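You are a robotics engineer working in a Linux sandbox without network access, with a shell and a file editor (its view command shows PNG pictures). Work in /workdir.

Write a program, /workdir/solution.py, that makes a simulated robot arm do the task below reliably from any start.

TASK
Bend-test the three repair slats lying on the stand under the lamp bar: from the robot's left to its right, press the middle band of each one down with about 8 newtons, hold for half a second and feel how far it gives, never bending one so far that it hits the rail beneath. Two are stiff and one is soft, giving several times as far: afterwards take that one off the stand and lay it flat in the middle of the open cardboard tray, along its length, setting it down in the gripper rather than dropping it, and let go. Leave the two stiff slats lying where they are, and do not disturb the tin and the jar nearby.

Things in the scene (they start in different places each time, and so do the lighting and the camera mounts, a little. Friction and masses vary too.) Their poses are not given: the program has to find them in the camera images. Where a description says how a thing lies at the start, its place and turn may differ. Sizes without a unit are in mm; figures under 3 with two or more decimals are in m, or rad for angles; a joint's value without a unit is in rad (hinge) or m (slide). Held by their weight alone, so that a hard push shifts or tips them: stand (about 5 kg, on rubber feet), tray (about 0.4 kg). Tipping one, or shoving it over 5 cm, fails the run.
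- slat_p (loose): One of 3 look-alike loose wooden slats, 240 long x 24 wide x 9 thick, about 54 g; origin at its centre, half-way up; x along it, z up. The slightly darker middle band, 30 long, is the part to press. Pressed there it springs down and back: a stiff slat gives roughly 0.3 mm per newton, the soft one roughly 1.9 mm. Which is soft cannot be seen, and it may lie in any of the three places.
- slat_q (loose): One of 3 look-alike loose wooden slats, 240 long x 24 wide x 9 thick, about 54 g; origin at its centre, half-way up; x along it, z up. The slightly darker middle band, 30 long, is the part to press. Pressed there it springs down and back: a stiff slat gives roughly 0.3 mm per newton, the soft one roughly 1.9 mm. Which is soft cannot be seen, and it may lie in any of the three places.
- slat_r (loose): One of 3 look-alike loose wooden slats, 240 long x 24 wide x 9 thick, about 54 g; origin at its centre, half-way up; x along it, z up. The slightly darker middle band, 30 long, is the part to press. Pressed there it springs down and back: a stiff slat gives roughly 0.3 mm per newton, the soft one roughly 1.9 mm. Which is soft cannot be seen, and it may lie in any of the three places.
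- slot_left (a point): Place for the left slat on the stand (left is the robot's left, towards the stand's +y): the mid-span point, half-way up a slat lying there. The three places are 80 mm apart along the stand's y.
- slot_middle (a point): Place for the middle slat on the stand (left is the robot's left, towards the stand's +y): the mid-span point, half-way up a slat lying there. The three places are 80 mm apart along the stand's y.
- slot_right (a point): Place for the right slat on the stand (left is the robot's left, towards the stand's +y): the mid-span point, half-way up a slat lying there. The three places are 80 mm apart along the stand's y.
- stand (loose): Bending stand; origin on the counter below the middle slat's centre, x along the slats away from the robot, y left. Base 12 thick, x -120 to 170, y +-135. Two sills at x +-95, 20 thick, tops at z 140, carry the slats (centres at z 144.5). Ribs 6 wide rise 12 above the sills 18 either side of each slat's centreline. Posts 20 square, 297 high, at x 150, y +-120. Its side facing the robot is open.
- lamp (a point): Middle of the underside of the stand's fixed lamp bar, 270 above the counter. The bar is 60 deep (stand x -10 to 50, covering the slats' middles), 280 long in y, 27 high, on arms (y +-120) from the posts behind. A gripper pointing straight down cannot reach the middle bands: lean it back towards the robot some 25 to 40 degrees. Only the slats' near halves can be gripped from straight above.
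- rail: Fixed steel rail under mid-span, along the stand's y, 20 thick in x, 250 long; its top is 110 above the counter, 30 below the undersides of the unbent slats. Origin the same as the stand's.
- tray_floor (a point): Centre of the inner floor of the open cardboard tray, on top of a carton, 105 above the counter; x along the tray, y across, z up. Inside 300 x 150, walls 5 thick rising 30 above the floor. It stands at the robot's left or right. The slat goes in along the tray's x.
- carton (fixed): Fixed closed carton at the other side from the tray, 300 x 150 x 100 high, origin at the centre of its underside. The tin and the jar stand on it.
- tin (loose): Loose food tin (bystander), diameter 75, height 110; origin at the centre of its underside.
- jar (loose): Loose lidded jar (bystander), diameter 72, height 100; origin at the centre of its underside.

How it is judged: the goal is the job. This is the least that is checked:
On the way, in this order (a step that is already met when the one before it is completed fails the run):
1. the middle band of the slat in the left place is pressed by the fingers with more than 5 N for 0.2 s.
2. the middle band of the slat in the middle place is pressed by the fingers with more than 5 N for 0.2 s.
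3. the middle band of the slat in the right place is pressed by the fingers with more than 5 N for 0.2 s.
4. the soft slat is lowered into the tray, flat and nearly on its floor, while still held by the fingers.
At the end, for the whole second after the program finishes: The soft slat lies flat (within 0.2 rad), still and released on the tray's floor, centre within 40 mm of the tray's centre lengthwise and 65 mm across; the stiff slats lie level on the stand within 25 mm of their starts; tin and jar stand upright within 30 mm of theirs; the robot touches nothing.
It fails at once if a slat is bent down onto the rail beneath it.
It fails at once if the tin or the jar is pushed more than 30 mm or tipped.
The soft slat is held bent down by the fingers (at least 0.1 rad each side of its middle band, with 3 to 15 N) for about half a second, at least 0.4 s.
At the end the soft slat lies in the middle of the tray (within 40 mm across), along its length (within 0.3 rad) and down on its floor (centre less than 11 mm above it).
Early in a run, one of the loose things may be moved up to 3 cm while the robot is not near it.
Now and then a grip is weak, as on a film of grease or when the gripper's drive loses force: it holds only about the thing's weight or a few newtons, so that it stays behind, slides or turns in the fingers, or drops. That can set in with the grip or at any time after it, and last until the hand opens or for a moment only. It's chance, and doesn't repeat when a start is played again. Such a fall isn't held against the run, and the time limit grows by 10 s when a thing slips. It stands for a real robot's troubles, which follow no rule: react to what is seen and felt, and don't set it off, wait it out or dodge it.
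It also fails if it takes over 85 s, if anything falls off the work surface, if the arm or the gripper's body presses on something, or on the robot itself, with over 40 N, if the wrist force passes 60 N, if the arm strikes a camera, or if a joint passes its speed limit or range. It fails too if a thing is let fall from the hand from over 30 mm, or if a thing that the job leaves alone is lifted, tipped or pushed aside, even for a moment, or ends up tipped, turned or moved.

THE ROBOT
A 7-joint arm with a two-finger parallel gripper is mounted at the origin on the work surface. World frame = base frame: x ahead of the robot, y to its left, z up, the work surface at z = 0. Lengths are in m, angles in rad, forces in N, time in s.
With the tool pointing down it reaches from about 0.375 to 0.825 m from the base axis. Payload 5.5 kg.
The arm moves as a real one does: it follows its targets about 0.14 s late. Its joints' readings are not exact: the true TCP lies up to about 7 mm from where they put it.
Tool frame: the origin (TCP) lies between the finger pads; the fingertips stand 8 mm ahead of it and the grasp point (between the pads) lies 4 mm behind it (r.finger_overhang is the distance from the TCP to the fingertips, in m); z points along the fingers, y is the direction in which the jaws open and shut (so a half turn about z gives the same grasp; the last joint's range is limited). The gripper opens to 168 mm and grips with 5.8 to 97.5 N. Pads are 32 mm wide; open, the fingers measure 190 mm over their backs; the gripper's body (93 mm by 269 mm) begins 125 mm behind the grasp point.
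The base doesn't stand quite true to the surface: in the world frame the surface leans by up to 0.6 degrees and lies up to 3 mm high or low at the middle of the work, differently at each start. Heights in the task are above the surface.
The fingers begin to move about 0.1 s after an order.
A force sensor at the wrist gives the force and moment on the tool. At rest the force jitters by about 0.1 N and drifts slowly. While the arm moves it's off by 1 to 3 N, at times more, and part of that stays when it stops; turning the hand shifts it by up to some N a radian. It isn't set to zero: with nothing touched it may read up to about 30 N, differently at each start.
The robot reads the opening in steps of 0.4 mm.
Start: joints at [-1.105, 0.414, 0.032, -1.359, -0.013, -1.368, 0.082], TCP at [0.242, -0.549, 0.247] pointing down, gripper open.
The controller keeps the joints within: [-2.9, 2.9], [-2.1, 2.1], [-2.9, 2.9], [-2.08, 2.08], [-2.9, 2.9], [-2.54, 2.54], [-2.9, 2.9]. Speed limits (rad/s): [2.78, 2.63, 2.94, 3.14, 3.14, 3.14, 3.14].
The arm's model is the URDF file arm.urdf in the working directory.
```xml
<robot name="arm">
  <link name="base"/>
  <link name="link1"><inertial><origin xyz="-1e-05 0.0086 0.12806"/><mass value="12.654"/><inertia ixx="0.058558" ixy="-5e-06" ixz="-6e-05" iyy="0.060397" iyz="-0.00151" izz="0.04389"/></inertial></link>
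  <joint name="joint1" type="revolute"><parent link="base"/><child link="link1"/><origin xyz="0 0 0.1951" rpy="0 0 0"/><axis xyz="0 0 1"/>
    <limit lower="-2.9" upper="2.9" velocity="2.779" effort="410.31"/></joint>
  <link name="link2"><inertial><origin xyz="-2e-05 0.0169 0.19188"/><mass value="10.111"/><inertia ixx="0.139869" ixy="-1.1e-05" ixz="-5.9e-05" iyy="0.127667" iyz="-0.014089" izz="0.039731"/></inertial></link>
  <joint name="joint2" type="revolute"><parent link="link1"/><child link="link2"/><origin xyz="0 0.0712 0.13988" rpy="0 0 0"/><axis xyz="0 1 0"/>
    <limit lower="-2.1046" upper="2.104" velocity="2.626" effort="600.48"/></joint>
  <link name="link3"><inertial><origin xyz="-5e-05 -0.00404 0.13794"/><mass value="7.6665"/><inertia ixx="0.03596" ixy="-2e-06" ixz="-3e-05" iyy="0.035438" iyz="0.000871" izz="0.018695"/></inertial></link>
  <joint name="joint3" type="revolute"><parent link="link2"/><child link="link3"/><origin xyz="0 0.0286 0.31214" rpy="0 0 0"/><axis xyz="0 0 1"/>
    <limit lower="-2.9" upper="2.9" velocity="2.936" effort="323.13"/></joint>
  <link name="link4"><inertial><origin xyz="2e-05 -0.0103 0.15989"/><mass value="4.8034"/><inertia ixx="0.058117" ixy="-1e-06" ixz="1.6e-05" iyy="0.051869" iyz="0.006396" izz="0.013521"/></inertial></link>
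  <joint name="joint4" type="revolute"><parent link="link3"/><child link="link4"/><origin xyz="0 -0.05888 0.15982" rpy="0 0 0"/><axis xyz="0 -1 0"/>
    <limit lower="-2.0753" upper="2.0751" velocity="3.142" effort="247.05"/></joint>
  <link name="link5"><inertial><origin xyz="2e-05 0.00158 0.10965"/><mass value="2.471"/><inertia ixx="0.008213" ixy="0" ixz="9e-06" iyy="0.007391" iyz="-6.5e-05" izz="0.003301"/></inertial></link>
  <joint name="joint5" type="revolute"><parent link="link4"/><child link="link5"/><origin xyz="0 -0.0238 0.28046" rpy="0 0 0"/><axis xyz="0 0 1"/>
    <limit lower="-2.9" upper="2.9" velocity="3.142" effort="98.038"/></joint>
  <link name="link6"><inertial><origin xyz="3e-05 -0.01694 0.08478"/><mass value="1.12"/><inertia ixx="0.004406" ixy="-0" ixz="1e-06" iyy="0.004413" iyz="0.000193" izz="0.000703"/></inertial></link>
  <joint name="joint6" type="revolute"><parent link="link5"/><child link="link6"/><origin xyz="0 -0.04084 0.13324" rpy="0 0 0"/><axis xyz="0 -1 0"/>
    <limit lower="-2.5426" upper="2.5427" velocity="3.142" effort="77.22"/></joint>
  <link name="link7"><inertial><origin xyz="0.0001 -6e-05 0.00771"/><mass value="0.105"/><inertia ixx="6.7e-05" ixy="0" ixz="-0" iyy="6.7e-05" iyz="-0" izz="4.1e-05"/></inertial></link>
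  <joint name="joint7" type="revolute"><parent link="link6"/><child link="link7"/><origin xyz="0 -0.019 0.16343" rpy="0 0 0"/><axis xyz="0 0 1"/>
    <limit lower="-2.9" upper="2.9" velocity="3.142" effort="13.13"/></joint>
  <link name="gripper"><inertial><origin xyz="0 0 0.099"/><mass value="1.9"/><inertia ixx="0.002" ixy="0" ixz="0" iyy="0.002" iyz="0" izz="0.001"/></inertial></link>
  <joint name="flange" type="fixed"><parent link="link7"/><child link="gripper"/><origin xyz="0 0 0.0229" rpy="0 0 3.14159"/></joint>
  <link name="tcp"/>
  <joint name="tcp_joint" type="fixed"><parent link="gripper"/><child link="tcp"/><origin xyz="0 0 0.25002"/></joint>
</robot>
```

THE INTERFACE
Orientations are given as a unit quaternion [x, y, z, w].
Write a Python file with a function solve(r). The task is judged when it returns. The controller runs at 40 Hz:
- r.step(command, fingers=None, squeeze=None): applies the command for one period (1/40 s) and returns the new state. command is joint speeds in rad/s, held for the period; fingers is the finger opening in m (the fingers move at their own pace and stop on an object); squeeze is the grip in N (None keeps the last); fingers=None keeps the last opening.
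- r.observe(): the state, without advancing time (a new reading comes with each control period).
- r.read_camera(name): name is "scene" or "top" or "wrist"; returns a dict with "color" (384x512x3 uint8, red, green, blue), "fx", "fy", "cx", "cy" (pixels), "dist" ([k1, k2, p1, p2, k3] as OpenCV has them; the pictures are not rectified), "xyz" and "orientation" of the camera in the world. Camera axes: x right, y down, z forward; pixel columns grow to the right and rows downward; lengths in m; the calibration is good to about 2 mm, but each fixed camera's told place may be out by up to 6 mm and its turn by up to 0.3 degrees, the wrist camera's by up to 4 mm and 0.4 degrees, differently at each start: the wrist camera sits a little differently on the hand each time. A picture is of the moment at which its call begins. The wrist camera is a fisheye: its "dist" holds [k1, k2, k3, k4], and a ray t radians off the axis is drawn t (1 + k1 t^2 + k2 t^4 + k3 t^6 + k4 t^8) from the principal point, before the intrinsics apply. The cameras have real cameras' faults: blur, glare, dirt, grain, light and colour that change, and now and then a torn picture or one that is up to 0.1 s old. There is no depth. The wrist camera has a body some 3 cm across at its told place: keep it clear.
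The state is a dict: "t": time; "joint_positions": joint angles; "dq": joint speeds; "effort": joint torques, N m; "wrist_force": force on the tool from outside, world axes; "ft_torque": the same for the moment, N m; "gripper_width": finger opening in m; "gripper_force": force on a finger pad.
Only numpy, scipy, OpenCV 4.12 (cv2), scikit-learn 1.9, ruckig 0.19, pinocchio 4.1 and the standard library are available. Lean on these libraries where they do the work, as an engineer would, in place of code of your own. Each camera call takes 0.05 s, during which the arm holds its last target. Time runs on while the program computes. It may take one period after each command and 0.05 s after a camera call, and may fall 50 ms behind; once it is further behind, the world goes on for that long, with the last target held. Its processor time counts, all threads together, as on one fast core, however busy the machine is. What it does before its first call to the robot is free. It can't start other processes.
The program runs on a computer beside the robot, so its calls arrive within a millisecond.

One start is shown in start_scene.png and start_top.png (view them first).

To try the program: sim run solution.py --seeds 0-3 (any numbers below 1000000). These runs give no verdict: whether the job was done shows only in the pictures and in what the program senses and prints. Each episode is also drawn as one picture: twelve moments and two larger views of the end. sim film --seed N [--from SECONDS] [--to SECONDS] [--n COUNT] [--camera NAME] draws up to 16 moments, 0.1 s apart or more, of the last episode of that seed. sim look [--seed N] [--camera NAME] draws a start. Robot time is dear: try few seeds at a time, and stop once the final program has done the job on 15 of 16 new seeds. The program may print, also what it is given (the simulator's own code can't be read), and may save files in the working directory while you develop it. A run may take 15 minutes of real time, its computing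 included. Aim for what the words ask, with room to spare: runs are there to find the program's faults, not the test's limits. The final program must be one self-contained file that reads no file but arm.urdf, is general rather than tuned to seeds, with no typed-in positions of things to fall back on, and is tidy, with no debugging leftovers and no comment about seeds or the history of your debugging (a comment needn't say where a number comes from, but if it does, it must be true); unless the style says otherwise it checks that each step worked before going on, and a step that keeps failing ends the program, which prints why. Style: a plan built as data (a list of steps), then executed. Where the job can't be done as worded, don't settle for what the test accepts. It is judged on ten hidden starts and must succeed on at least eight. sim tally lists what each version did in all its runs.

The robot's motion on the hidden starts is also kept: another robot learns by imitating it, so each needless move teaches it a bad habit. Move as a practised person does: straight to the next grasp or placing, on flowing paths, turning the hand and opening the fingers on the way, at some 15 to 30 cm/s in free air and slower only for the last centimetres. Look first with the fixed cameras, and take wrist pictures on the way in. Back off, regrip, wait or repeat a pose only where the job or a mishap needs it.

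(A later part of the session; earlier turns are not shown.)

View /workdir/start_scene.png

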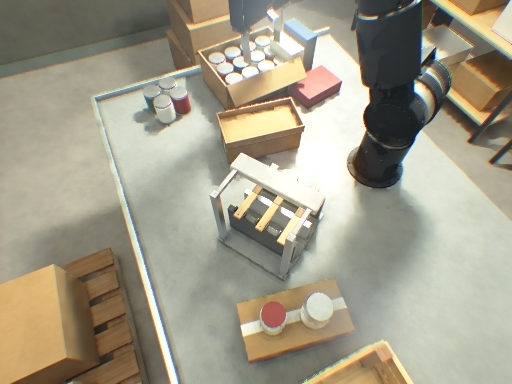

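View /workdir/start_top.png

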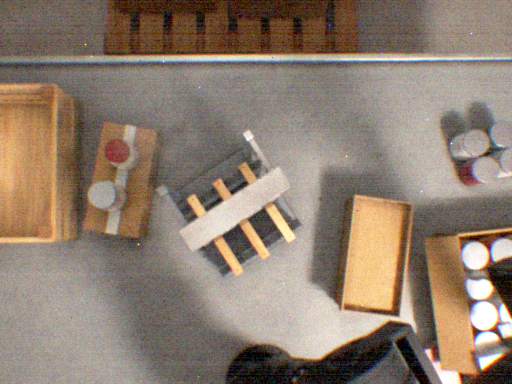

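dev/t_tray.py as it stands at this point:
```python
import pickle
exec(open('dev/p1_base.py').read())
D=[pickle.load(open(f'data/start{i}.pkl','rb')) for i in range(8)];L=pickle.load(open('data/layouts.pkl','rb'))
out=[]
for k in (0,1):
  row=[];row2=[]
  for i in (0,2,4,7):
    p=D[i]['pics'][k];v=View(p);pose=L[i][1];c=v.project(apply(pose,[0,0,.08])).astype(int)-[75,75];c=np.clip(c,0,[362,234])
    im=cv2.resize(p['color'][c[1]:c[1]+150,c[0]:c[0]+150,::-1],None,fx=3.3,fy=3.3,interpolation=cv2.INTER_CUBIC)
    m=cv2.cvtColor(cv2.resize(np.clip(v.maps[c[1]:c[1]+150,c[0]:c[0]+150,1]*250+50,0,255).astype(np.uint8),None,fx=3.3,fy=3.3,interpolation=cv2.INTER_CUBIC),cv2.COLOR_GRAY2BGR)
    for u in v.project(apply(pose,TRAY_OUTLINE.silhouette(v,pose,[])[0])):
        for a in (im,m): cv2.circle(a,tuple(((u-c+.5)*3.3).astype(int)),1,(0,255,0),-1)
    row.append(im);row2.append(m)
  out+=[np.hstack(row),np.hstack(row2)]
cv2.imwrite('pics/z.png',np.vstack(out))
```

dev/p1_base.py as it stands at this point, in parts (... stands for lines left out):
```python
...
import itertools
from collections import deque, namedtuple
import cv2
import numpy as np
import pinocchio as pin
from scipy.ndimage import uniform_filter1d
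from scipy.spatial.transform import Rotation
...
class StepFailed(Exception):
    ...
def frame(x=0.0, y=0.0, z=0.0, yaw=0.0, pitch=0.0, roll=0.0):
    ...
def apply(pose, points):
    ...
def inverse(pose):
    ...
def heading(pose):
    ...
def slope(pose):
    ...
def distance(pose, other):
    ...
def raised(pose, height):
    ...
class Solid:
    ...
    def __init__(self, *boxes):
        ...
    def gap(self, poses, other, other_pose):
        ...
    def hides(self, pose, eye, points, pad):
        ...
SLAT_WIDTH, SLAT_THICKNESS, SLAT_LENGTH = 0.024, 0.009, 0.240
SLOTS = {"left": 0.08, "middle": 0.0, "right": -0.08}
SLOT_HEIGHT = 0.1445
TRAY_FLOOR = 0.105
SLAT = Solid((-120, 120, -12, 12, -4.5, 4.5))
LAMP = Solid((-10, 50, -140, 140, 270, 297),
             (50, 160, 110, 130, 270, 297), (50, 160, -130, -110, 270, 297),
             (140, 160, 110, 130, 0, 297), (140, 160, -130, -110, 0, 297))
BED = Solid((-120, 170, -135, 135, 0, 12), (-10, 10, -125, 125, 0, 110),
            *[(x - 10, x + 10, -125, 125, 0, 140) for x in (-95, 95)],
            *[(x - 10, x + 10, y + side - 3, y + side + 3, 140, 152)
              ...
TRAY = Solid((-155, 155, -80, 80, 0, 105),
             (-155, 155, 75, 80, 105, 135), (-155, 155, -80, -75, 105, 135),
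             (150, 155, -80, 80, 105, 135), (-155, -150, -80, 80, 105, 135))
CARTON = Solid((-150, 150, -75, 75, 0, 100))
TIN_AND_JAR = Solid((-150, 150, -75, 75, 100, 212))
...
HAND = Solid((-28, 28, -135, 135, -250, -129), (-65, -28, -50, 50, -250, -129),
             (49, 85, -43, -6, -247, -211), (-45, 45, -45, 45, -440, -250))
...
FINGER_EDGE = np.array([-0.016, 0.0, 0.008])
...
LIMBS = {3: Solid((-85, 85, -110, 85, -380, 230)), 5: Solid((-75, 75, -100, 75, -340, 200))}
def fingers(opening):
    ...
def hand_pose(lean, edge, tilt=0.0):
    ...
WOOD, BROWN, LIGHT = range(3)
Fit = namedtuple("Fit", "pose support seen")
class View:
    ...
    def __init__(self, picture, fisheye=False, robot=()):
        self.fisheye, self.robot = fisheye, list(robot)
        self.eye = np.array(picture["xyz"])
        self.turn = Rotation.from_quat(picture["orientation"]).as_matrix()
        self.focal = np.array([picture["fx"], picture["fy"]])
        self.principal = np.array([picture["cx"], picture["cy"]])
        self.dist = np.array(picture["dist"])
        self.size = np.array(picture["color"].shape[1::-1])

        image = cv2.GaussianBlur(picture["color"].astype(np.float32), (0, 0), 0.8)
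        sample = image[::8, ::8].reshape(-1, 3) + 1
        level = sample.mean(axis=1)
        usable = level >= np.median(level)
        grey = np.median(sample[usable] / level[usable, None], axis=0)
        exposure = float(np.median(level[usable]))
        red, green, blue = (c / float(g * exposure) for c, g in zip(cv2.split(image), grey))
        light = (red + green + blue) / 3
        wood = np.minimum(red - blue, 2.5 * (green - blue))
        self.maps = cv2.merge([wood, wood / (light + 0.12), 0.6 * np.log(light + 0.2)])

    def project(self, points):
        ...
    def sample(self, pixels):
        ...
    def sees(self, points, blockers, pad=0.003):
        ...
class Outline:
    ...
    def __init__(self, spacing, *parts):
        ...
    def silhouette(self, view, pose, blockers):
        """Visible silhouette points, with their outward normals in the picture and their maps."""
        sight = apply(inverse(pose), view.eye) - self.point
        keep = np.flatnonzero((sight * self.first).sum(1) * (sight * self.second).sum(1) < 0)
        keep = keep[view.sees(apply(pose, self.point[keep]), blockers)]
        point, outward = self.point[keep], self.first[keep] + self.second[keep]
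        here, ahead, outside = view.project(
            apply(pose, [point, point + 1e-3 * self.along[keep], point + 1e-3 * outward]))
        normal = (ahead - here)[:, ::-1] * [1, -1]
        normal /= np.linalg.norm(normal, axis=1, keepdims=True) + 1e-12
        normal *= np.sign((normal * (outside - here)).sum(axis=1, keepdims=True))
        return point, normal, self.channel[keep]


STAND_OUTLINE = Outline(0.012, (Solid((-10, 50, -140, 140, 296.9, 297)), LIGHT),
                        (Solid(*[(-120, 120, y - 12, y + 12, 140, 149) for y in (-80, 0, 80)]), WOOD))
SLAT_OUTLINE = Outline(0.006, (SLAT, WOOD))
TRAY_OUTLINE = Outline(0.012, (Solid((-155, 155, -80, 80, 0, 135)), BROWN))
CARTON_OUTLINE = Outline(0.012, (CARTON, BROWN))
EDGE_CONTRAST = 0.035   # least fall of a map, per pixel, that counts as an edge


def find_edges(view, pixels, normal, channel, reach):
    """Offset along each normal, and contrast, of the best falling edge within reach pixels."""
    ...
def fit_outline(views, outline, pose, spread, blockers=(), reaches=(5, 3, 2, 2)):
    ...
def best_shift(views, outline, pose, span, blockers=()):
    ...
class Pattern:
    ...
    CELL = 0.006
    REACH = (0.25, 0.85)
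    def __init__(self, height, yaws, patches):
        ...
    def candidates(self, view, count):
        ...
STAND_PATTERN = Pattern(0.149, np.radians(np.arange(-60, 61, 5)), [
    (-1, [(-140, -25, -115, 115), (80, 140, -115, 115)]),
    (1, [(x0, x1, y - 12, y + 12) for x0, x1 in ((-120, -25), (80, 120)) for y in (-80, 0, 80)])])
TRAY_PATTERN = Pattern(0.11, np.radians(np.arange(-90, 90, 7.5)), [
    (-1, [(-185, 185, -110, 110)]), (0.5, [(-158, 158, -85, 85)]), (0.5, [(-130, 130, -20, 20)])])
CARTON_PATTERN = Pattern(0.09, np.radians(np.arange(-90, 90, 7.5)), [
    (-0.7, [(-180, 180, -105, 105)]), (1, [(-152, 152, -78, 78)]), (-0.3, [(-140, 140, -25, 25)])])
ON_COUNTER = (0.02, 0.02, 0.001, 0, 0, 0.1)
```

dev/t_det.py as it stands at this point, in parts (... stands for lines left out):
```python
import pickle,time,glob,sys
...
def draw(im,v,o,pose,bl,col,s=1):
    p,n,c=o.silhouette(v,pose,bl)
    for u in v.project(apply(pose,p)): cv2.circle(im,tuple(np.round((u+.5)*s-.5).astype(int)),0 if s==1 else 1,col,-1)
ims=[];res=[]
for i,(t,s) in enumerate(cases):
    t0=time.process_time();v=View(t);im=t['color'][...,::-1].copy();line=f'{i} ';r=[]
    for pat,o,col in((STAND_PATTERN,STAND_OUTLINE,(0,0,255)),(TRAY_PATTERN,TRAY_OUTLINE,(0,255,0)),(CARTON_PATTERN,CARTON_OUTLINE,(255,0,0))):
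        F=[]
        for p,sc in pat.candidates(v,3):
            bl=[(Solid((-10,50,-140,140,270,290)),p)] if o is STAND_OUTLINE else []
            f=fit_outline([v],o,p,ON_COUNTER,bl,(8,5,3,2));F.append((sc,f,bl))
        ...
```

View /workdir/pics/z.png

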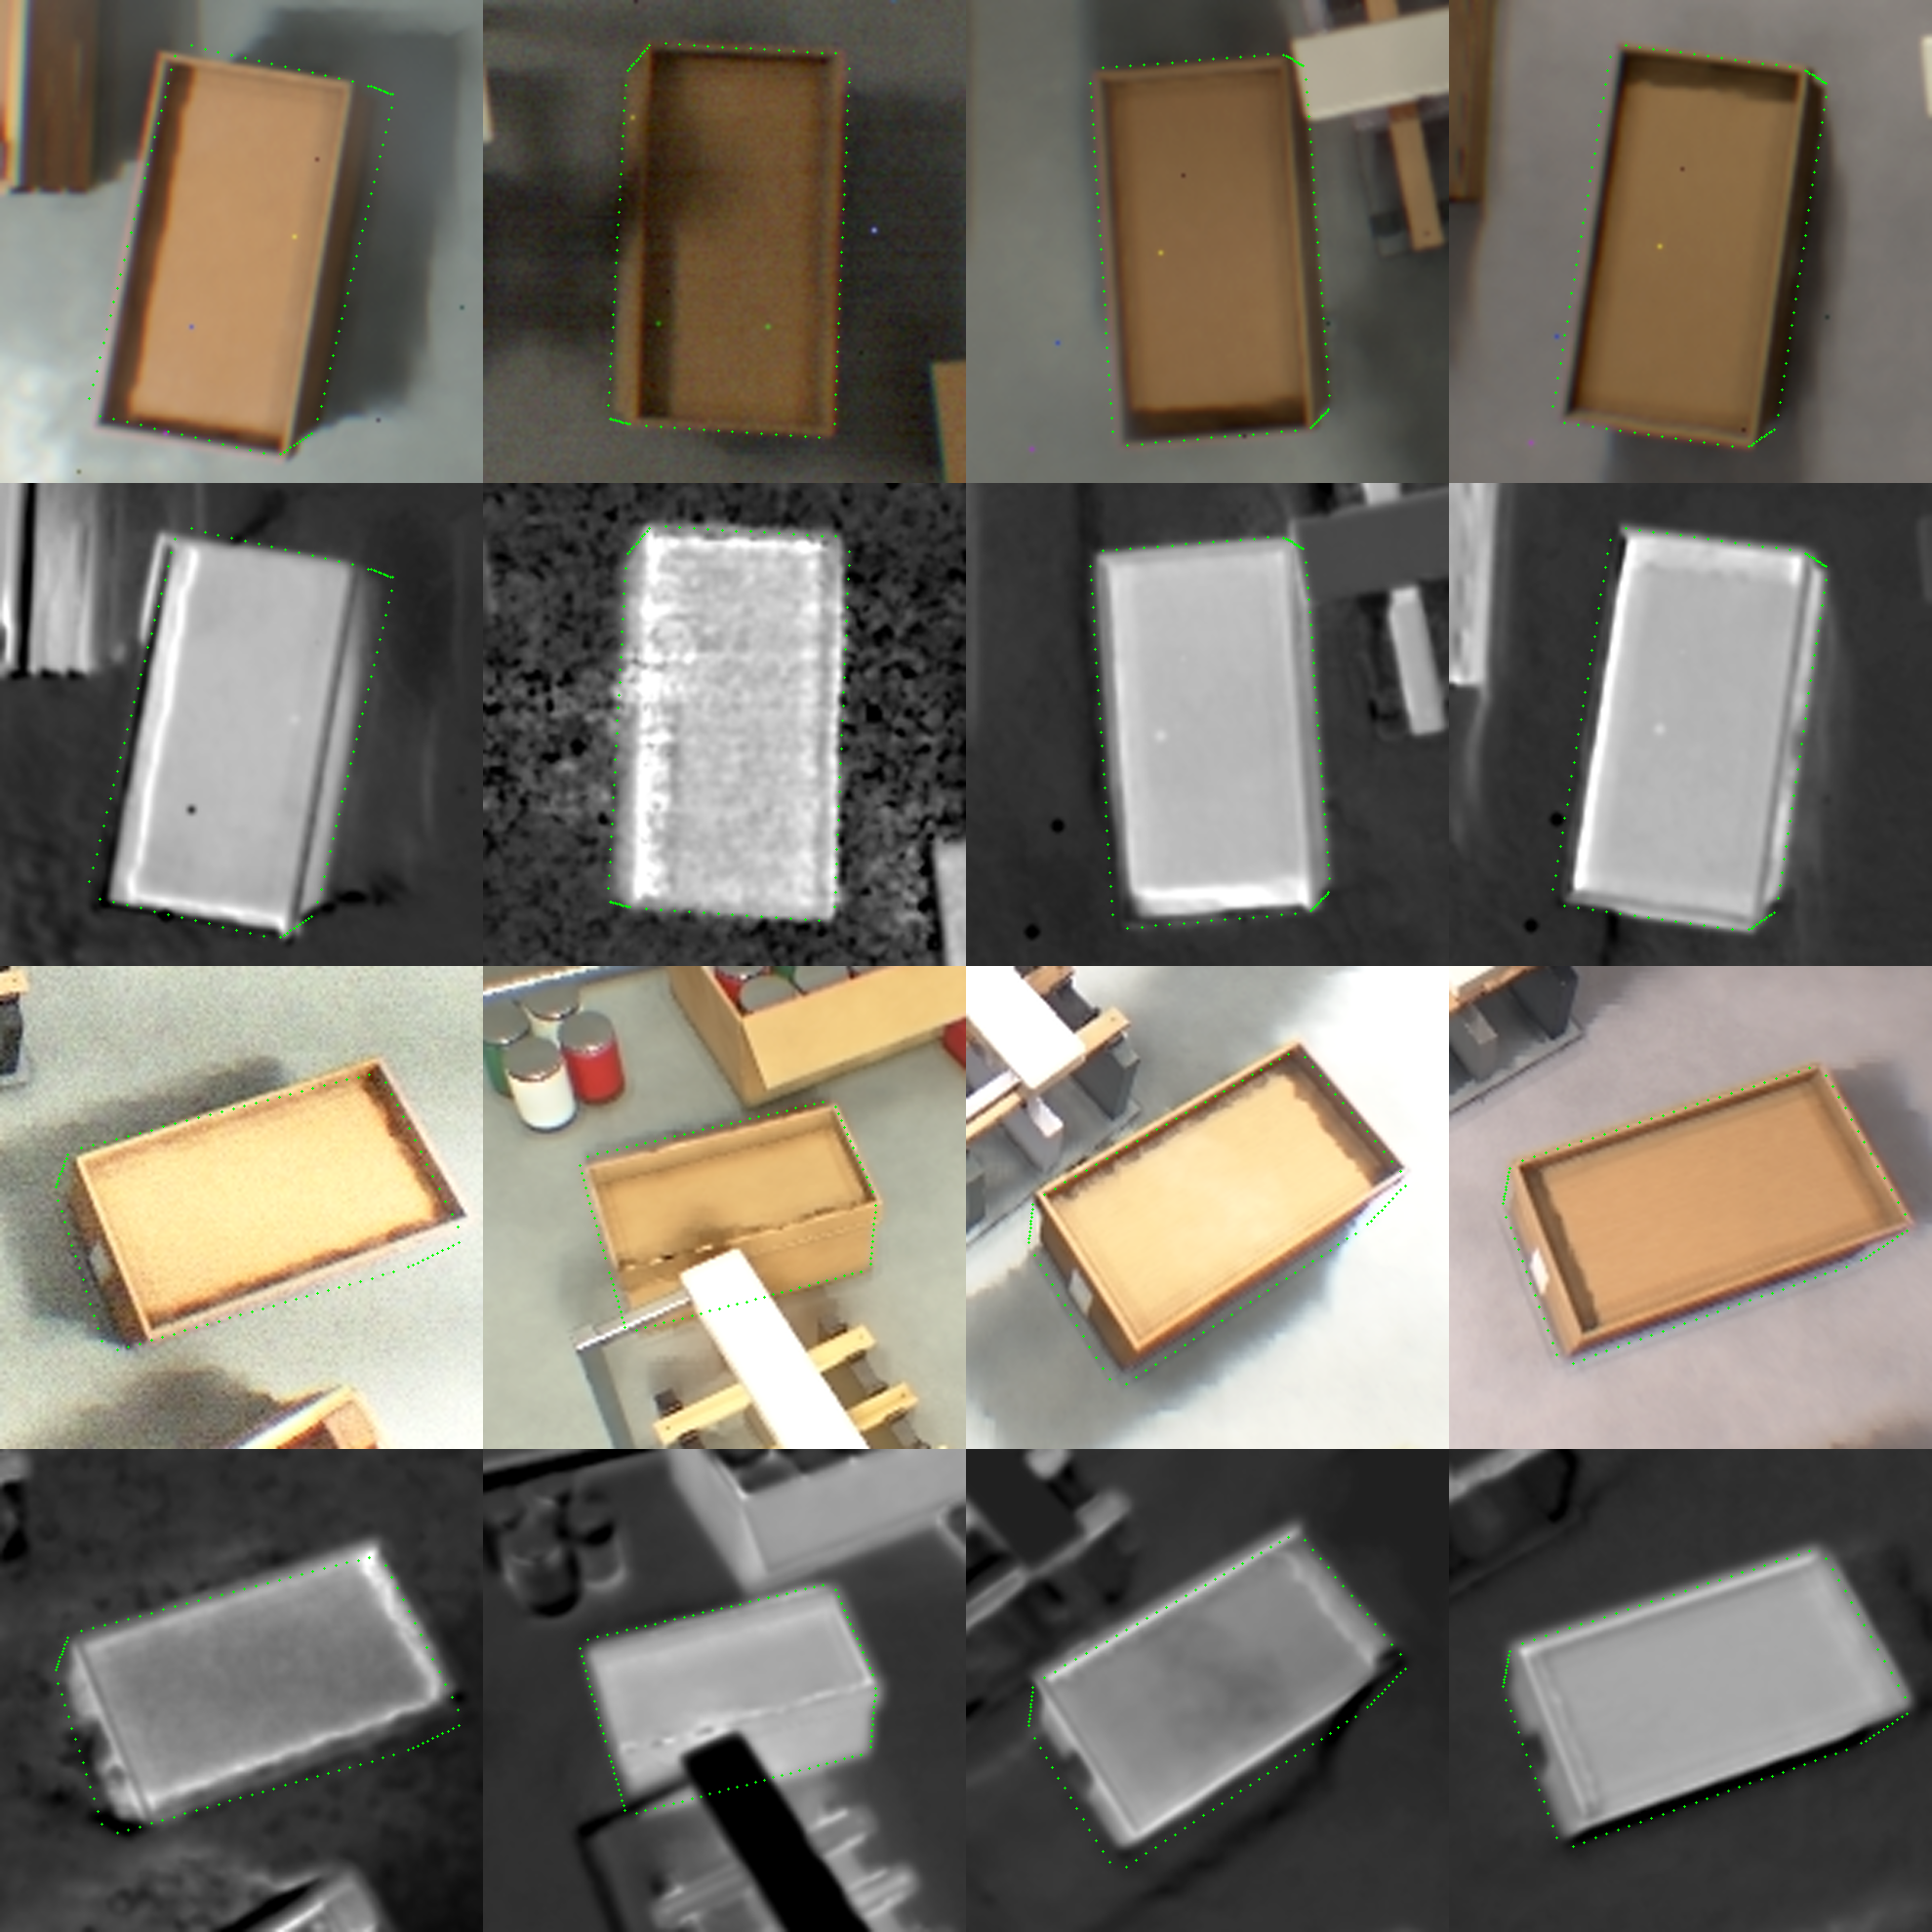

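```bash
cd /workdir; python3 - <<'E'
s=open('dev/p1_base.py').read()
s=s.replace("wood / (light + 0.12)","1.25 * wood / (light + 0.35)")
s=s.replace("Solid((-155, 155, -80, 80, 0, 135)), BROWN","Solid((-152, 152, -77, 77, 0, 135)), BROWN")
s=s.replace("""        keep = np.flatnonzero((sight * self.first).sum(1) * (sight * self.second).sum(1) < 0)
""","""        end_on = np.abs((sight * self.along).sum(1)) > 0.85 * np.linalg.norm(sight, axis=1)
        grazed = (sight * self.first).sum(1) * (sight * self.second).sum(1) < 0
        keep = np.flatnonzero(grazed & ~end_on)
""")
open('dev/p1_base.py','w').write(s)
s=open('dev/t_det.py').read()
s=s.replace("f=fit_outline([v],o,p,ON_COUNTER,bl,(8,5,3,2))","f=fit_outline([v],o,best_shift([v],o,p,.02,bl),ON_COUNTER,bl)")
open('dev/t_det.py','w').write(s)
E
OMP_NUM_THREADS=1 python3 dev/t_det.py; python3 dev/t_tray.py
cat > dev/p2_robot.py <<'E'

# --------------------------------------------------------------------------- the robot

PERIOD = 1 / 40
LAG_STEPS = 6           # control periods by which the arm follows its target
FAST, NEAR, CREEP = 0.28, 0.10, 0.012
ACCELERATION = 0.8
BUMP_FORCE = 18.0
# A hand target is (x, y, z, yaw, lean, tilt, joint 3); these weights turn it into a length.
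METRIC = np.array([1, 1, 1, 0.2, 0.25, 0.25, 0.15])
# With the elbow swung out sideways the wrist comes nearest to the base, as leaning back needs.
ELBOW_OUT = -1.55


def target_of(pose, elbow=ELBOW_OUT):
    yaw, tilt, pitch = Rotation.from_matrix(pose[:3, :3] * [1, -1, -1]).as_euler("ZXY")
    return np.array([*pose[:3, 3], yaw, -pitch, tilt, elbow])


def poses_of(targets):
    targets = np.atleast_2d(targets)
    poses = np.tile(np.eye(4), (len(targets), 1, 1))
    turn = Rotation.from_euler("ZXY", targets[:, [3, 5, 4]] * [1, 1, -1])
    poses[:, :3, :3] = turn.as_matrix() * [1, -1, -1]
    poses[:, :3, 3] = targets[:, :3]
    return poses


def rounded_path(corners, speeds, rounding, spacing):
    """Targets along a polyline with rounded corners, and the speed allowed at each."""
    def shares(a, b):
        count = int(np.linalg.norm((b - a) * METRIC) / spacing) + 2
        return np.linspace(0, 1, count)[1:, None]

    legs = np.diff(corners, axis=0)
    lengths = np.linalg.norm(legs * METRIC, axis=1) + 1e-9
    cuts = np.minimum(rounding, 0.6 * np.minimum(lengths[:-1], lengths[1:]))
    cuts = np.r_[0, cuts, 0]
    crowding = np.maximum((cuts[:-1] + cuts[1:]) / lengths, 1)
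    cuts[1:-1] /= np.maximum(crowding[:-1], crowding[1:])
    points, allowed = [np.array(corners[:1])], [speeds[:1]]
    for k, leg in enumerate(legs):
        start, corner = points[-1][-1], corners[k + 1]
        enter = corner - leg * cuts[k + 1] / lengths[k]
        pieces = [(start + shares(start, enter) * (enter - start), speeds[k])]
        if k + 1 < len(legs):
            leave = corner + legs[k + 1] * cuts[k + 1] / lengths[k + 1]
            u = shares(enter, corner + (corner - enter))
            pieces.append(((1 - u) ** 2 * enter + 2 * u * (1 - u) * corner + u ** 2 * leave,
                           max(speeds[k], speeds[k + 1])))
        for piece, speed in pieces:
            points.append(piece)
            allowed.append(np.full(len(piece), speed))
    points, allowed = np.vstack(points), np.concatenate(allowed)
    moves = np.r_[True, np.linalg.norm(np.diff(points, axis=0), axis=1) > 1e-7]
    return points[moves], allowed[moves]


def timed_path(corners, speeds, rounding):
    """One target per control period along the rounded path, from rest to rest."""
    points, speed = rounded_path(corners, speeds, rounding, 0.001)
    if len(points) < 3:
        return np.array(corners[-1:])
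    steps = np.diff(points * METRIC, axis=0)
    length = np.linalg.norm(steps, axis=1)
    bend = np.linalg.norm(np.diff(steps / length[:, None], axis=0), axis=1)
    bend /= (length[1:] + length[:-1]) / 2
    squared = np.minimum(speed ** 2, np.r_[0, ACCELERATION / (bend + 1e-6), 0])
    gain = 2 * ACCELERATION * np.r_[0, np.cumsum(length)]
    squared = np.minimum(np.minimum.accumulate(squared - gain) + gain,
                         np.minimum.accumulate((squared + gain)[::-1])[::-1] - gain)
    speed = np.sqrt(squared.clip(1e-8))
    times = np.r_[0, np.cumsum(2 * length / (speed[1:] + speed[:-1]))]
    ticks = np.arange(-PERIOD, times[-1] + 3 * PERIOD, PERIOD)
    path = np.array([np.interp(ticks, times, column) for column in points.T]).T
    return uniform_filter1d(path, 5, axis=0, mode="nearest")


class Arm:
    """Kinematics, with joint 3 given as part of the target."""

    SOLVED = [0, 1, 3, 4, 5, 6]
    ELBOW_OUT_POSTURE = np.array([1.0, 1.0, ELBOW_OUT, -1.9, 1.5, -1.1, -1.1])

    def __init__(self):
        self.model = pin.buildModelFromUrdf("arm.urdf")
        self.data = self.model.createData()
        self.tcp = self.model.getFrameId("tcp")
        self.limit = np.minimum(self.model.upperPositionLimit, -self.model.lowerPositionLimit)
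        self.top_speed = 0.7 * self.model.velocityLimit

    def tool(self, joints):
        pin.framesForwardKinematics(self.model, self.data, joints)
        return self.data.oMf[self.tcp].homogeneous.copy()

    def solids(self, joints, opening):
        tool = self.tool(joints)
        limbs = [(solid, self.data.oMi[k].homogeneous.copy()) for k, solid in LIMBS.items()]
        return [(HAND, tool), (fingers(opening), tool), *limbs]

    def solve(self, pose, elbow, joints):
        """Joints near the given ones that reach the pose, and their room to the joint limits."""
        joints = joints.copy()
        joints[2] = elbow
        for _ in range(30):
            tool = self.tool(joints)
            error = np.r_[pose[:3, 3] - tool[:3, 3], pin.log3(pose[:3, :3] @ tool[:3, :3].T)]
            if np.abs(error).max() < 1e-5:
                return joints, (self.limit - np.abs(joints)).min()
            jacobian = pin.computeFrameJacobian(self.model, self.data, joints, self.tcp,
                                                pin.LOCAL_WORLD_ALIGNED)[:, self.SOLVED]
            step = np.linalg.solve(jacobian.T @ jacobian + 1e-6 * np.eye(6), jacobian.T @ error)
            joints[self.SOLVED] += step * min(1, 0.4 / np.abs(step).max())
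        return joints, -np.inf

    def room(self, pose):
        """Room to the joint limits at a pose, with the elbow out."""
        guess, bearing = self.ELBOW_OUT_POSTURE.copy(), np.arctan2(pose[1, 3], pose[0, 3])
        guess[0] += bearing
        guess[6] += bearing - heading(pose)
        return self.solve(pose, ELBOW_OUT, guess)[1]

    def can_follow(self, targets, joints):
        for target, pose in zip(targets, poses_of(targets)):
            joints, room = self.solve(pose, target[6], joints)
            if room < 0.012:
                return False
        return True


class Robot:
    """Streams hand targets to the controller and keeps the recent readings."""

    def __init__(self, r, arm):
        self.r, self.arm = r, arm
        self.state = r.observe()
        self.joints = np.array(self.state["joint_positions"])
        self.sent = deque([target_of(arm.tool(self.joints), self.joints[2])] * 20, maxlen=20)
        self.forces = deque([np.array(self.state["wrist_force"])] * 20, maxlen=20)
        self.path = np.empty((0, 7))
        self.opening = self.squeeze = None

    @property
    def target(self):
        return self.sent[-1]

    @property
    def goal_pose(self):
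        return poses_of(self.target)[0]

    @property
    def tool(self):
        return self.arm.tool(np.array(self.state["joint_positions"]))

    @property
    def width(self):
        return self.state["gripper_width"]

    def force(self, count=2, skip=0):
        """Mean of the last wrist force readings, leaving out the newest `skip`."""
        return np.mean(list(self.forces)[len(self.forces) - count - skip:][:count], axis=0)

    def send(self, target):
        joints, room = self.arm.solve(poses_of(target)[0], target[6], self.joints)
        if room < -0.02:
            raise StepFailed("the hand's path leaves the arm's reach")
        speed = (np.clip(joints, 0.006 - self.arm.limit, self.arm.limit - 0.006) - self.joints) / PERIOD
        speed /= max(1, np.abs(speed / self.arm.top_speed).max())
        self.state = self.r.step(speed, fingers=self.opening, squeeze=self.squeeze)
        self.joints = self.joints + speed * PERIOD
        self.sent.append(np.array(target))
        self.forces.append(np.array(self.state["wrist_force"]))

    def wait(self, seconds, until=lambda: False):
        for _ in range(round(seconds / PERIOD)):
            self.send(self.target)
            if until():
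                return True
        return False

    def plan(self, legs, rounding=0.06):
        """Queue a flowing move from the present target through legs of (pose, speed)."""
        corners = np.array([self.target, *[target_of(pose) for pose, _ in legs]])
        self.path = timed_path(corners, [speed for _, speed in legs], rounding)

    def redirect(self, old, new):
        """Bend the queued move smoothly so that it passes the pose `new` instead of `old`."""
        old, new = target_of(old), target_of(new)
        if len(self.path):
            arrival = np.linalg.norm((self.path - old) * METRIC, axis=1).argmin()
            u = np.minimum(np.arange(1, len(self.path) + 1) / np.clip(arrival, 8, 24), 1)
            self.path = self.path + np.outer(u * u * (3 - 2 * u), new - old)

    def run(self, until=lambda: False):
        """Follow the queued move; stop early and return True as soon as until() holds."""
        while len(self.path):
            if until():
                return True
            self.send(self.path[0])
            self.path = self.path[1:]
            if np.linalg.norm(self.force(3) - self.force(8, skip=12)) > BUMP_FORCE:
                self.back_up()
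                raise StepFailed("the hand bumped into something")
        return False

    def brake(self):
        velocity = self.target - self.sent[-2]
        count = int(np.linalg.norm(velocity * METRIC) / (2 * ACCELERATION * PERIOD ** 2)) + 1
        for share in np.linspace(1, 0, count + 1)[1:]:
            self.send(self.target + share * velocity)
        self.path = self.path[:0]

    def back_up(self):
        """Return to where the hand was just before."""
        self.plan([(poses_of(self.sent[0])[0], NEAR)])
        for target in self.path:
            self.send(target)
        self.path = self.path[:0]

    def look(self, camera):
        solids = self.arm.solids(np.array(self.state["joint_positions"]), self.width)
        wrist = camera == "wrist"
        return View(self.r.read_camera(camera), wrist, solids[:2] if wrist else solids)

E
```

View /workdir/pics/z.png

```text
0 0.72/0.92 0.55/0.61 0.46/0.58 | [[-1.892 -3.045] 0.84]0.77/0.67 0.56/0.34 0.51/0.30 | [[-8.387 -0.452] 0.74]0.61/0.89 0.43/0.78 0.43/0.58 |  [ 0.56  -0.001] -0.26 [0.374 0.374] -0.15 0.18
1 0.73/0.96 0.49/0.55 0.48/0.58 | [[10.431 -1.665] 0.88]0.72/0.67 0.57/0.37 0.49/0.41 | [[2.145 0.113] 0.79]0.57/0.95 0.40/0.99 0.38/0.58 |  [0.617 0.127] 0.32 [0.396 0.377] -0.07 0.17
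2 0.73/0.94 0.48/0.63 0.48/0.69 | [[-5.665  6.345] 0.75]0.73/0.95 0.54/0.47 0.52/0.28 | [[0.528 2.398] 0.73]0.39/0.91 0.31/0.58 0.30/0.43 |  [0.558 0.07 ] 0.13 [ 0.507 -0.281] -0.05 0.17
3 0.54/0.94 0.39/0.60 0.34/0.62 | [[ 2.019 10.476] 0.67]0.66/0.58 0.54/0.39 0.48/0.20 | [[-0.939 10.205] 0.91]0.56/0.91 0.37/0.55 0.35/0.51 |  [0.491 0.045] 0.3 [0.386 0.354] -0.15 0.17
4 0.81/0.92 0.55/0.61 0.53/0.59 | [[-1.354 -5.23 ] 0.86]0.79/0.97 0.55/0.55 0.54/0.57 | [[-13.101  -8.616] 0.80]0.55/0.93 0.45/0.82 0.35/0.55 |  [0.541 0.042] 0.18 [0.417 0.288] 0.07 0.17
5 0.72/0.98 0.49/0.63 0.45/0.59 | [[ 5.49  -0.897] 0.76]0.72/0.97 0.52/0.34 0.46/0.53 | [[ 0.051 -1.6  ] 0.59]0.53/0.72 0.38/0.50 0.35/0.43 |  [0.648 0.008] 0.15 [ 0.393 -0.337] 0.01 0.17
6 0.77/0.91 0.58/0.64 0.52/0.61 | [[ 3.94  -0.365] 0.85]0.72/0.92 0.54/0.53 0.52/0.42 | [[-0.508  1.362] 0.60]0.51/0.81 0.40/0.61 0.35/0.58 |  [ 0.555 -0.066] 0.19 [ 0.451 -0.336] 0.04 0.17
7 0.72/0.95 0.48/0.62 0.47/0.63 | [[-2.618  3.964] 0.85]0.77/0.47 0.52/0.28 0.51/0.29 | [[-9.448  5.204] 0.88]0.54/0.86 0.41/0.66 0.36/0.51 |  [ 0.508 -0.029] 0.13 [0.383 0.311] -0.1 0.17
8 0.75/0.85 0.50/0.53 0.49/0.55 | 0.71/0.92 0.50/0.26 0.47/0.25 | 0.57/0.92 0.37/0.57 0.37/0.46 |  [0.689 0.023] -0.08 [ 0.49  -0.348] 0.15 0.16
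9 0.68/0.85 0.47/0.57 0.46/0.51 | 0.65/0.82 0.42/0.59 0.42/0.55 | 0.35/0.54 0.24/0.30 0.22/0.50 |  [ 0.65  -0.025] 0.19 [0.482 0.377] -0.06 0.16
10 0.79/0.90 0.54/0.58 0.54/0.59 | 0.65/0.97 0.53/0.28 0.46/0.42 | 0.56/0.91 0.38/0.57 0.34/0.58 |  [0.607 0.015] -0.27 [0.424 0.364] 0.06 0.16
11 0.71/0.95 0.49/0.61 0.45/0.63 | 0.75/0.80 0.55/0.46 0.55/0.46 | 0.54/0.73 0.42/0.89 0.34/0.42 |  [0.654 0.011] 0.12 [ 0.565 -0.262] 0.09 0.16
12 0.54/0.95 0.38/0.63 0.33/0.62 | 0.67/0.62 0.49/0.21 0.45/0.28 | 0.41/0.78 0.36/0.89 0.30/0.59 |  [ 0.65  -0.095] -0.25 [ 0.361 -0.323] 0.12 0.16
13 0.75/0.97 0.51/0.65 0.48/0.65 | 0.79/0.61 0.56/0.34 0.53/0.33 | 0.55/0.91 0.43/0.78 0.36/0.61 |  [0.577 0.003] 0.2 [ 0.576 -0.288] 0.16 0.16
14 0.75/0.86 0.52/0.62 0.50/0.61 | 0.68/0.72 0.48/0.30 0.46/0.41 | 0.44/0.84 0.35/0.61 0.30/0.53 |  [ 0.614 -0.051] -0.43 [ 0.378 -0.341] 0.14 0.16
15 0.72/0.88 0.50/0.56 0.48/0.57 | 0.71/0.87 0.51/0.34 0.48/0.37 | 0.49/0.82 0.37/0.54 0.30/0.43 |  [0.597 0.003] 0.03 [ 0.489 -0.291] -0.12 0.16
16 0.73/0.74 0.50/0.52 0.49/0.47 | 0.70/0.93 0.50/0.24 0.48/0.29 | 0.53/0.93 0.38/0.68 0.37/0.58 |  [ 0.651 -0.05 ] -0.62 [ 0.426 -0.32 ] -0.08 0.16
17 0.79/0.99 0.58/0.65 0.58/0.64 | 0.76/0.68 0.52/0.37 0.49/0.39 | 0.50/0.82 0.43/0.76 0.31/0.43 |  [ 0.552 -0.043] 0.0 [ 0.328 -0.285] -0.13 0.16
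18 0.77/0.92 0.62/0.65 0.49/0.59 | 0.80/0.97 0.53/0.43 0.53/0.54 | 0.63/0.86 0.46/0.97 0.44/0.51 |  [0.504 0.013] -0.21 [ 0.492 -0.254] -0.01 0.16
19 0.75/0.88 0.55/0.60 0.50/0.59 | 0.58/0.64 0.51/0.43 0.48/0.38 | 0.49/0.69 0.32/0.42 0.31/0.58 |  [ 0.566 -0.084] -0.58 [0.582 0.409] -0.02 0.16
20 0.69/0.97 0.55/0.70 0.45/0.61 | 0.70/0.78 0.50/0.46 0.48/0.50 | 0.57/0.91 0.38/0.80 0.37/0.62 |  [ 0.493 -0.063] 0.04 [ 0.358 -0.312] -0.09 0.16
21 0.75/0.88 0.51/0.59 0.50/0.59 | 0.56/0.67 0.52/0.38 0.52/0.38 | 0.39/0.62 0.30/0.41 0.30/0.69 |  [0.581 0.04 ] -0.34 [0.518 0.364] -0.16 0.16
22 0.73/0.90 0.56/0.61 0.47/0.62 | 0.64/0.96 0.48/0.26 0.46/0.29 | 0.47/0.86 0.36/0.57 0.34/0.53 |  [ 0.647 -0.071] -0.29 [ 0.39  -0.295] 0.05 0.17
23 0.63/0.85 0.43/0.59 0.42/0.62 | 0.74/0.89 0.47/0.39 0.47/0.55 | 0.55/0.92 0.41/0.85 0.35/0.61 |  [ 0.684 -0.15 ] -0.04 [ 0.376 -0.318] 0.0 0.17
24 0.81/0.89 0.53/0.58 0.51/0.57 | 0.70/0.58 0.51/0.32 0.49/0.37 | 0.45/0.86 0.40/0.59 0.30/0.28 |  [ 0.571 -0.085] -0.34 [0.358 0.377] 0.08 0.17
25 0.70/0.89 0.51/0.60 0.47/0.61 | 0.71/0.54 0.58/0.36 0.57/0.32 | 0.54/0.85 0.38/0.53 0.36/0.45 |  [0.605 0.064] -0.11 [ 0.606 -0.394] 0.08 0.16
26 0.76/0.92 0.56/0.61 0.50/0.64 | 0.84/0.93 0.58/0.62 0.56/0.36 | 0.48/0.84 0.40/0.50 0.35/0.50 |  [0.512 0.14 ] 0.23 [ 0.557 -0.261] -0.02 0.16
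27 0.61/0.86 0.41/0.57 0.39/0.55 | 0.55/0.51 0.53/0.32 0.45/0.26 | 0.36/0.49 0.31/0.41 0.30/0.76 |  [0.464 0.031] -0.17 [ 0.359 -0.33 ] -0.01 0.16
28 0.79/0.85 0.54/0.60 0.54/0.59 | 0.56/0.86 0.51/0.26 0.50/0.33 | 0.56/0.86 0.37/0.55 0.37/0.58 |  [0.501 0.039] 0.52 [0.403 0.404] -0.07 0.16
29 0.78/0.82 0.51/0.59 0.50/0.64 | 0.70/0.70 0.48/0.39 0.45/0.42 | 0.44/0.74 0.42/0.85 0.28/0.51 |  [ 0.534 -0.082] -0.08 [ 0.357 -0.347] 0.05 0.16
30 0.68/0.85 0.47/0.61 0.43/0.55 | 0.77/0.75 0.58/0.38 0.54/0.22 | 0.53/0.74 0.44/0.57 0.36/0.54 |  [0.629 0.052] 0.25 [0.397 0.286] 0.04 0.16
31 0.76/0.85 0.49/0.59 0.49/0.56 | 0.70/0.71 0.53/0.49 0.52/0.45 | 0.49/0.78 0.37/0.62 0.36/0.59 |  [0.599 0.03 ] 0.2 [ 0.431 -0.227] -0.17 0.16
32 0.66/0.97 0.48/0.64 0.48/0.62 | 0.68/0.64 0.49/0.30 0.47/0.37 | 0.47/0.95 0.39/0.66 0.29/0.51 |  [ 0.645 -0.102] -0.02 [ 0.545 -0.342] -0.1 0.16
33 0.76/0.88 0.55/0.60 0.50/0.62 | 0.62/0.66 0.50/0.57 0.44/0.32 | 0.47/0.82 0.35/0.66 0.29/0.50 |  [ 0.466 -0.073] 0.32 [ 0.344 -0.342] 0.07 0.16
34 0.79/0.89 0.55/0.64 0.51/0.59 | 0.60/1.00 0.52/0.34 0.48/0.38 | 0.54/0.88 0.33/0.35 0.32/0.97 |  [ 0.548 -0.057] -0.43 [0.579 0.409] 0.12 0.16
35 0.51/0.84 0.38/0.61 0.36/0.54 | 0.67/0.58 0.55/0.34 0.54/0.36 | 0.52/0.88 0.39/0.62 0.39/0.59 |  [0.477 0.096] 0.19 [0.483 0.369] 0.06 0.16
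36 0.68/0.88 0.48/0.58 0.42/0.62 | 0.81/0.84 0.57/0.38 0.55/0.61 | 0.57/0.89 0.42/0.58 0.41/0.82 |  [0.689 0.001] -0.06 [0.348 0.304] -0.0 0.16
37 0.66/0.85 0.45/0.60 0.43/0.58 | 0.80/0.67 0.59/0.33 0.57/0.33 | 0.45/0.76 0.44/0.57 0.33/0.38 |  [0.514 0.09 ] 0.25 [ 0.45  -0.243] 0.1 0.17
38 0.73/0.83 0.52/0.59 0.50/0.59 | 0.62/0.70 0.50/0.24 0.47/0.25 | 0.49/0.88 0.33/0.50 0.32/0.55 |  [0.518 0.033] -0.05 [ 0.47  -0.356] -0.09 0.16
39 0.41/0.92 0.28/0.63 0.26/0.10 | 0.78/0.61 0.56/0.37 0.54/0.46 | 0.52/0.70 0.44/0.51 0.36/0.36 |  [0.571 0.001] -0.14 [ 0.523 -0.282] 0.06 0.16
40 0.73/0.86 0.51/0.58 0.48/0.56 | 0.79/0.67 0.53/0.29 0.51/0.28 | 0.58/0.78 0.45/0.89 0.42/0.45 |  [ 0.625 -0.013] 0.29 [ 0.509 -0.285] 0.08 0.16
41 0.79/0.90 0.51/0.58 0.50/0.60 | 0.78/0.89 0.57/0.50 0.55/0.51 | 0.48/0.92 0.42/0.81 0.33/0.51 |  [ 0.578 -0.052] -0.27 [0.518 0.236] -0.0 0.17
42 0.77/0.87 0.55/0.62 0.51/0.61 | 0.59/0.64 0.57/0.39 0.49/0.25 | 0.47/0.77 0.34/0.54 0.30/0.59 |  [0.472 0.067] 0.19 [0.55  0.398] -0.09 0.16
43 0.74/0.76 0.57/0.60 0.47/0.53 | 0.79/0.96 0.54/0.41 0.53/0.46 | 0.58/0.93 0.41/0.81 0.41/0.61 |  [0.591 0.007] -0.14 [ 0.393 -0.217] -0.12 0.16
44 0.79/0.79 0.52/0.57 0.49/0.50 | 0.74/0.92 0.55/0.37 0.52/0.49 | 0.58/0.93 0.42/0.70 0.39/0.61 |  [ 0.61  -0.028] -0.2 [ 0.593 -0.315] -0.05 0.17
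45 0.67/0.90 0.47/0.62 0.42/0.63 | 0.65/0.80 0.50/0.35 0.50/0.45 | 0.40/0.80 0.32/0.84 0.31/0.26 |  [0.473 0.061] -0.23 [ 0.447 -0.296] 0.07 0.16
46 0.72/0.90 0.49/0.60 0.48/0.65 | 0.66/0.92 0.56/0.38 0.49/0.34 | 0.54/0.68 0.46/0.59 0.38/0.38 |  [0.609 0.02 ] -0.1 [ 0.591 -0.304] -0.16 0.17
47 0.81/0.98 0.53/0.66 0.51/0.63 | 0.83/0.93 0.58/0.54 0.54/0.55 | 0.48/0.91 0.44/0.84 0.30/0.51 |  [0.553 0.043] -0.03 [ 0.407 -0.235] -0.01 0.16
48 0.73/0.78 0.53/0.58 0.48/0.61 | 0.66/0.61 0.44/0.50 0.43/0.51 | 0.41/0.70 0.37/0.68 0.27/0.45 |  [0.454 0.054] 0.59 [ 0.367 -0.298] -0.12 0.16
```

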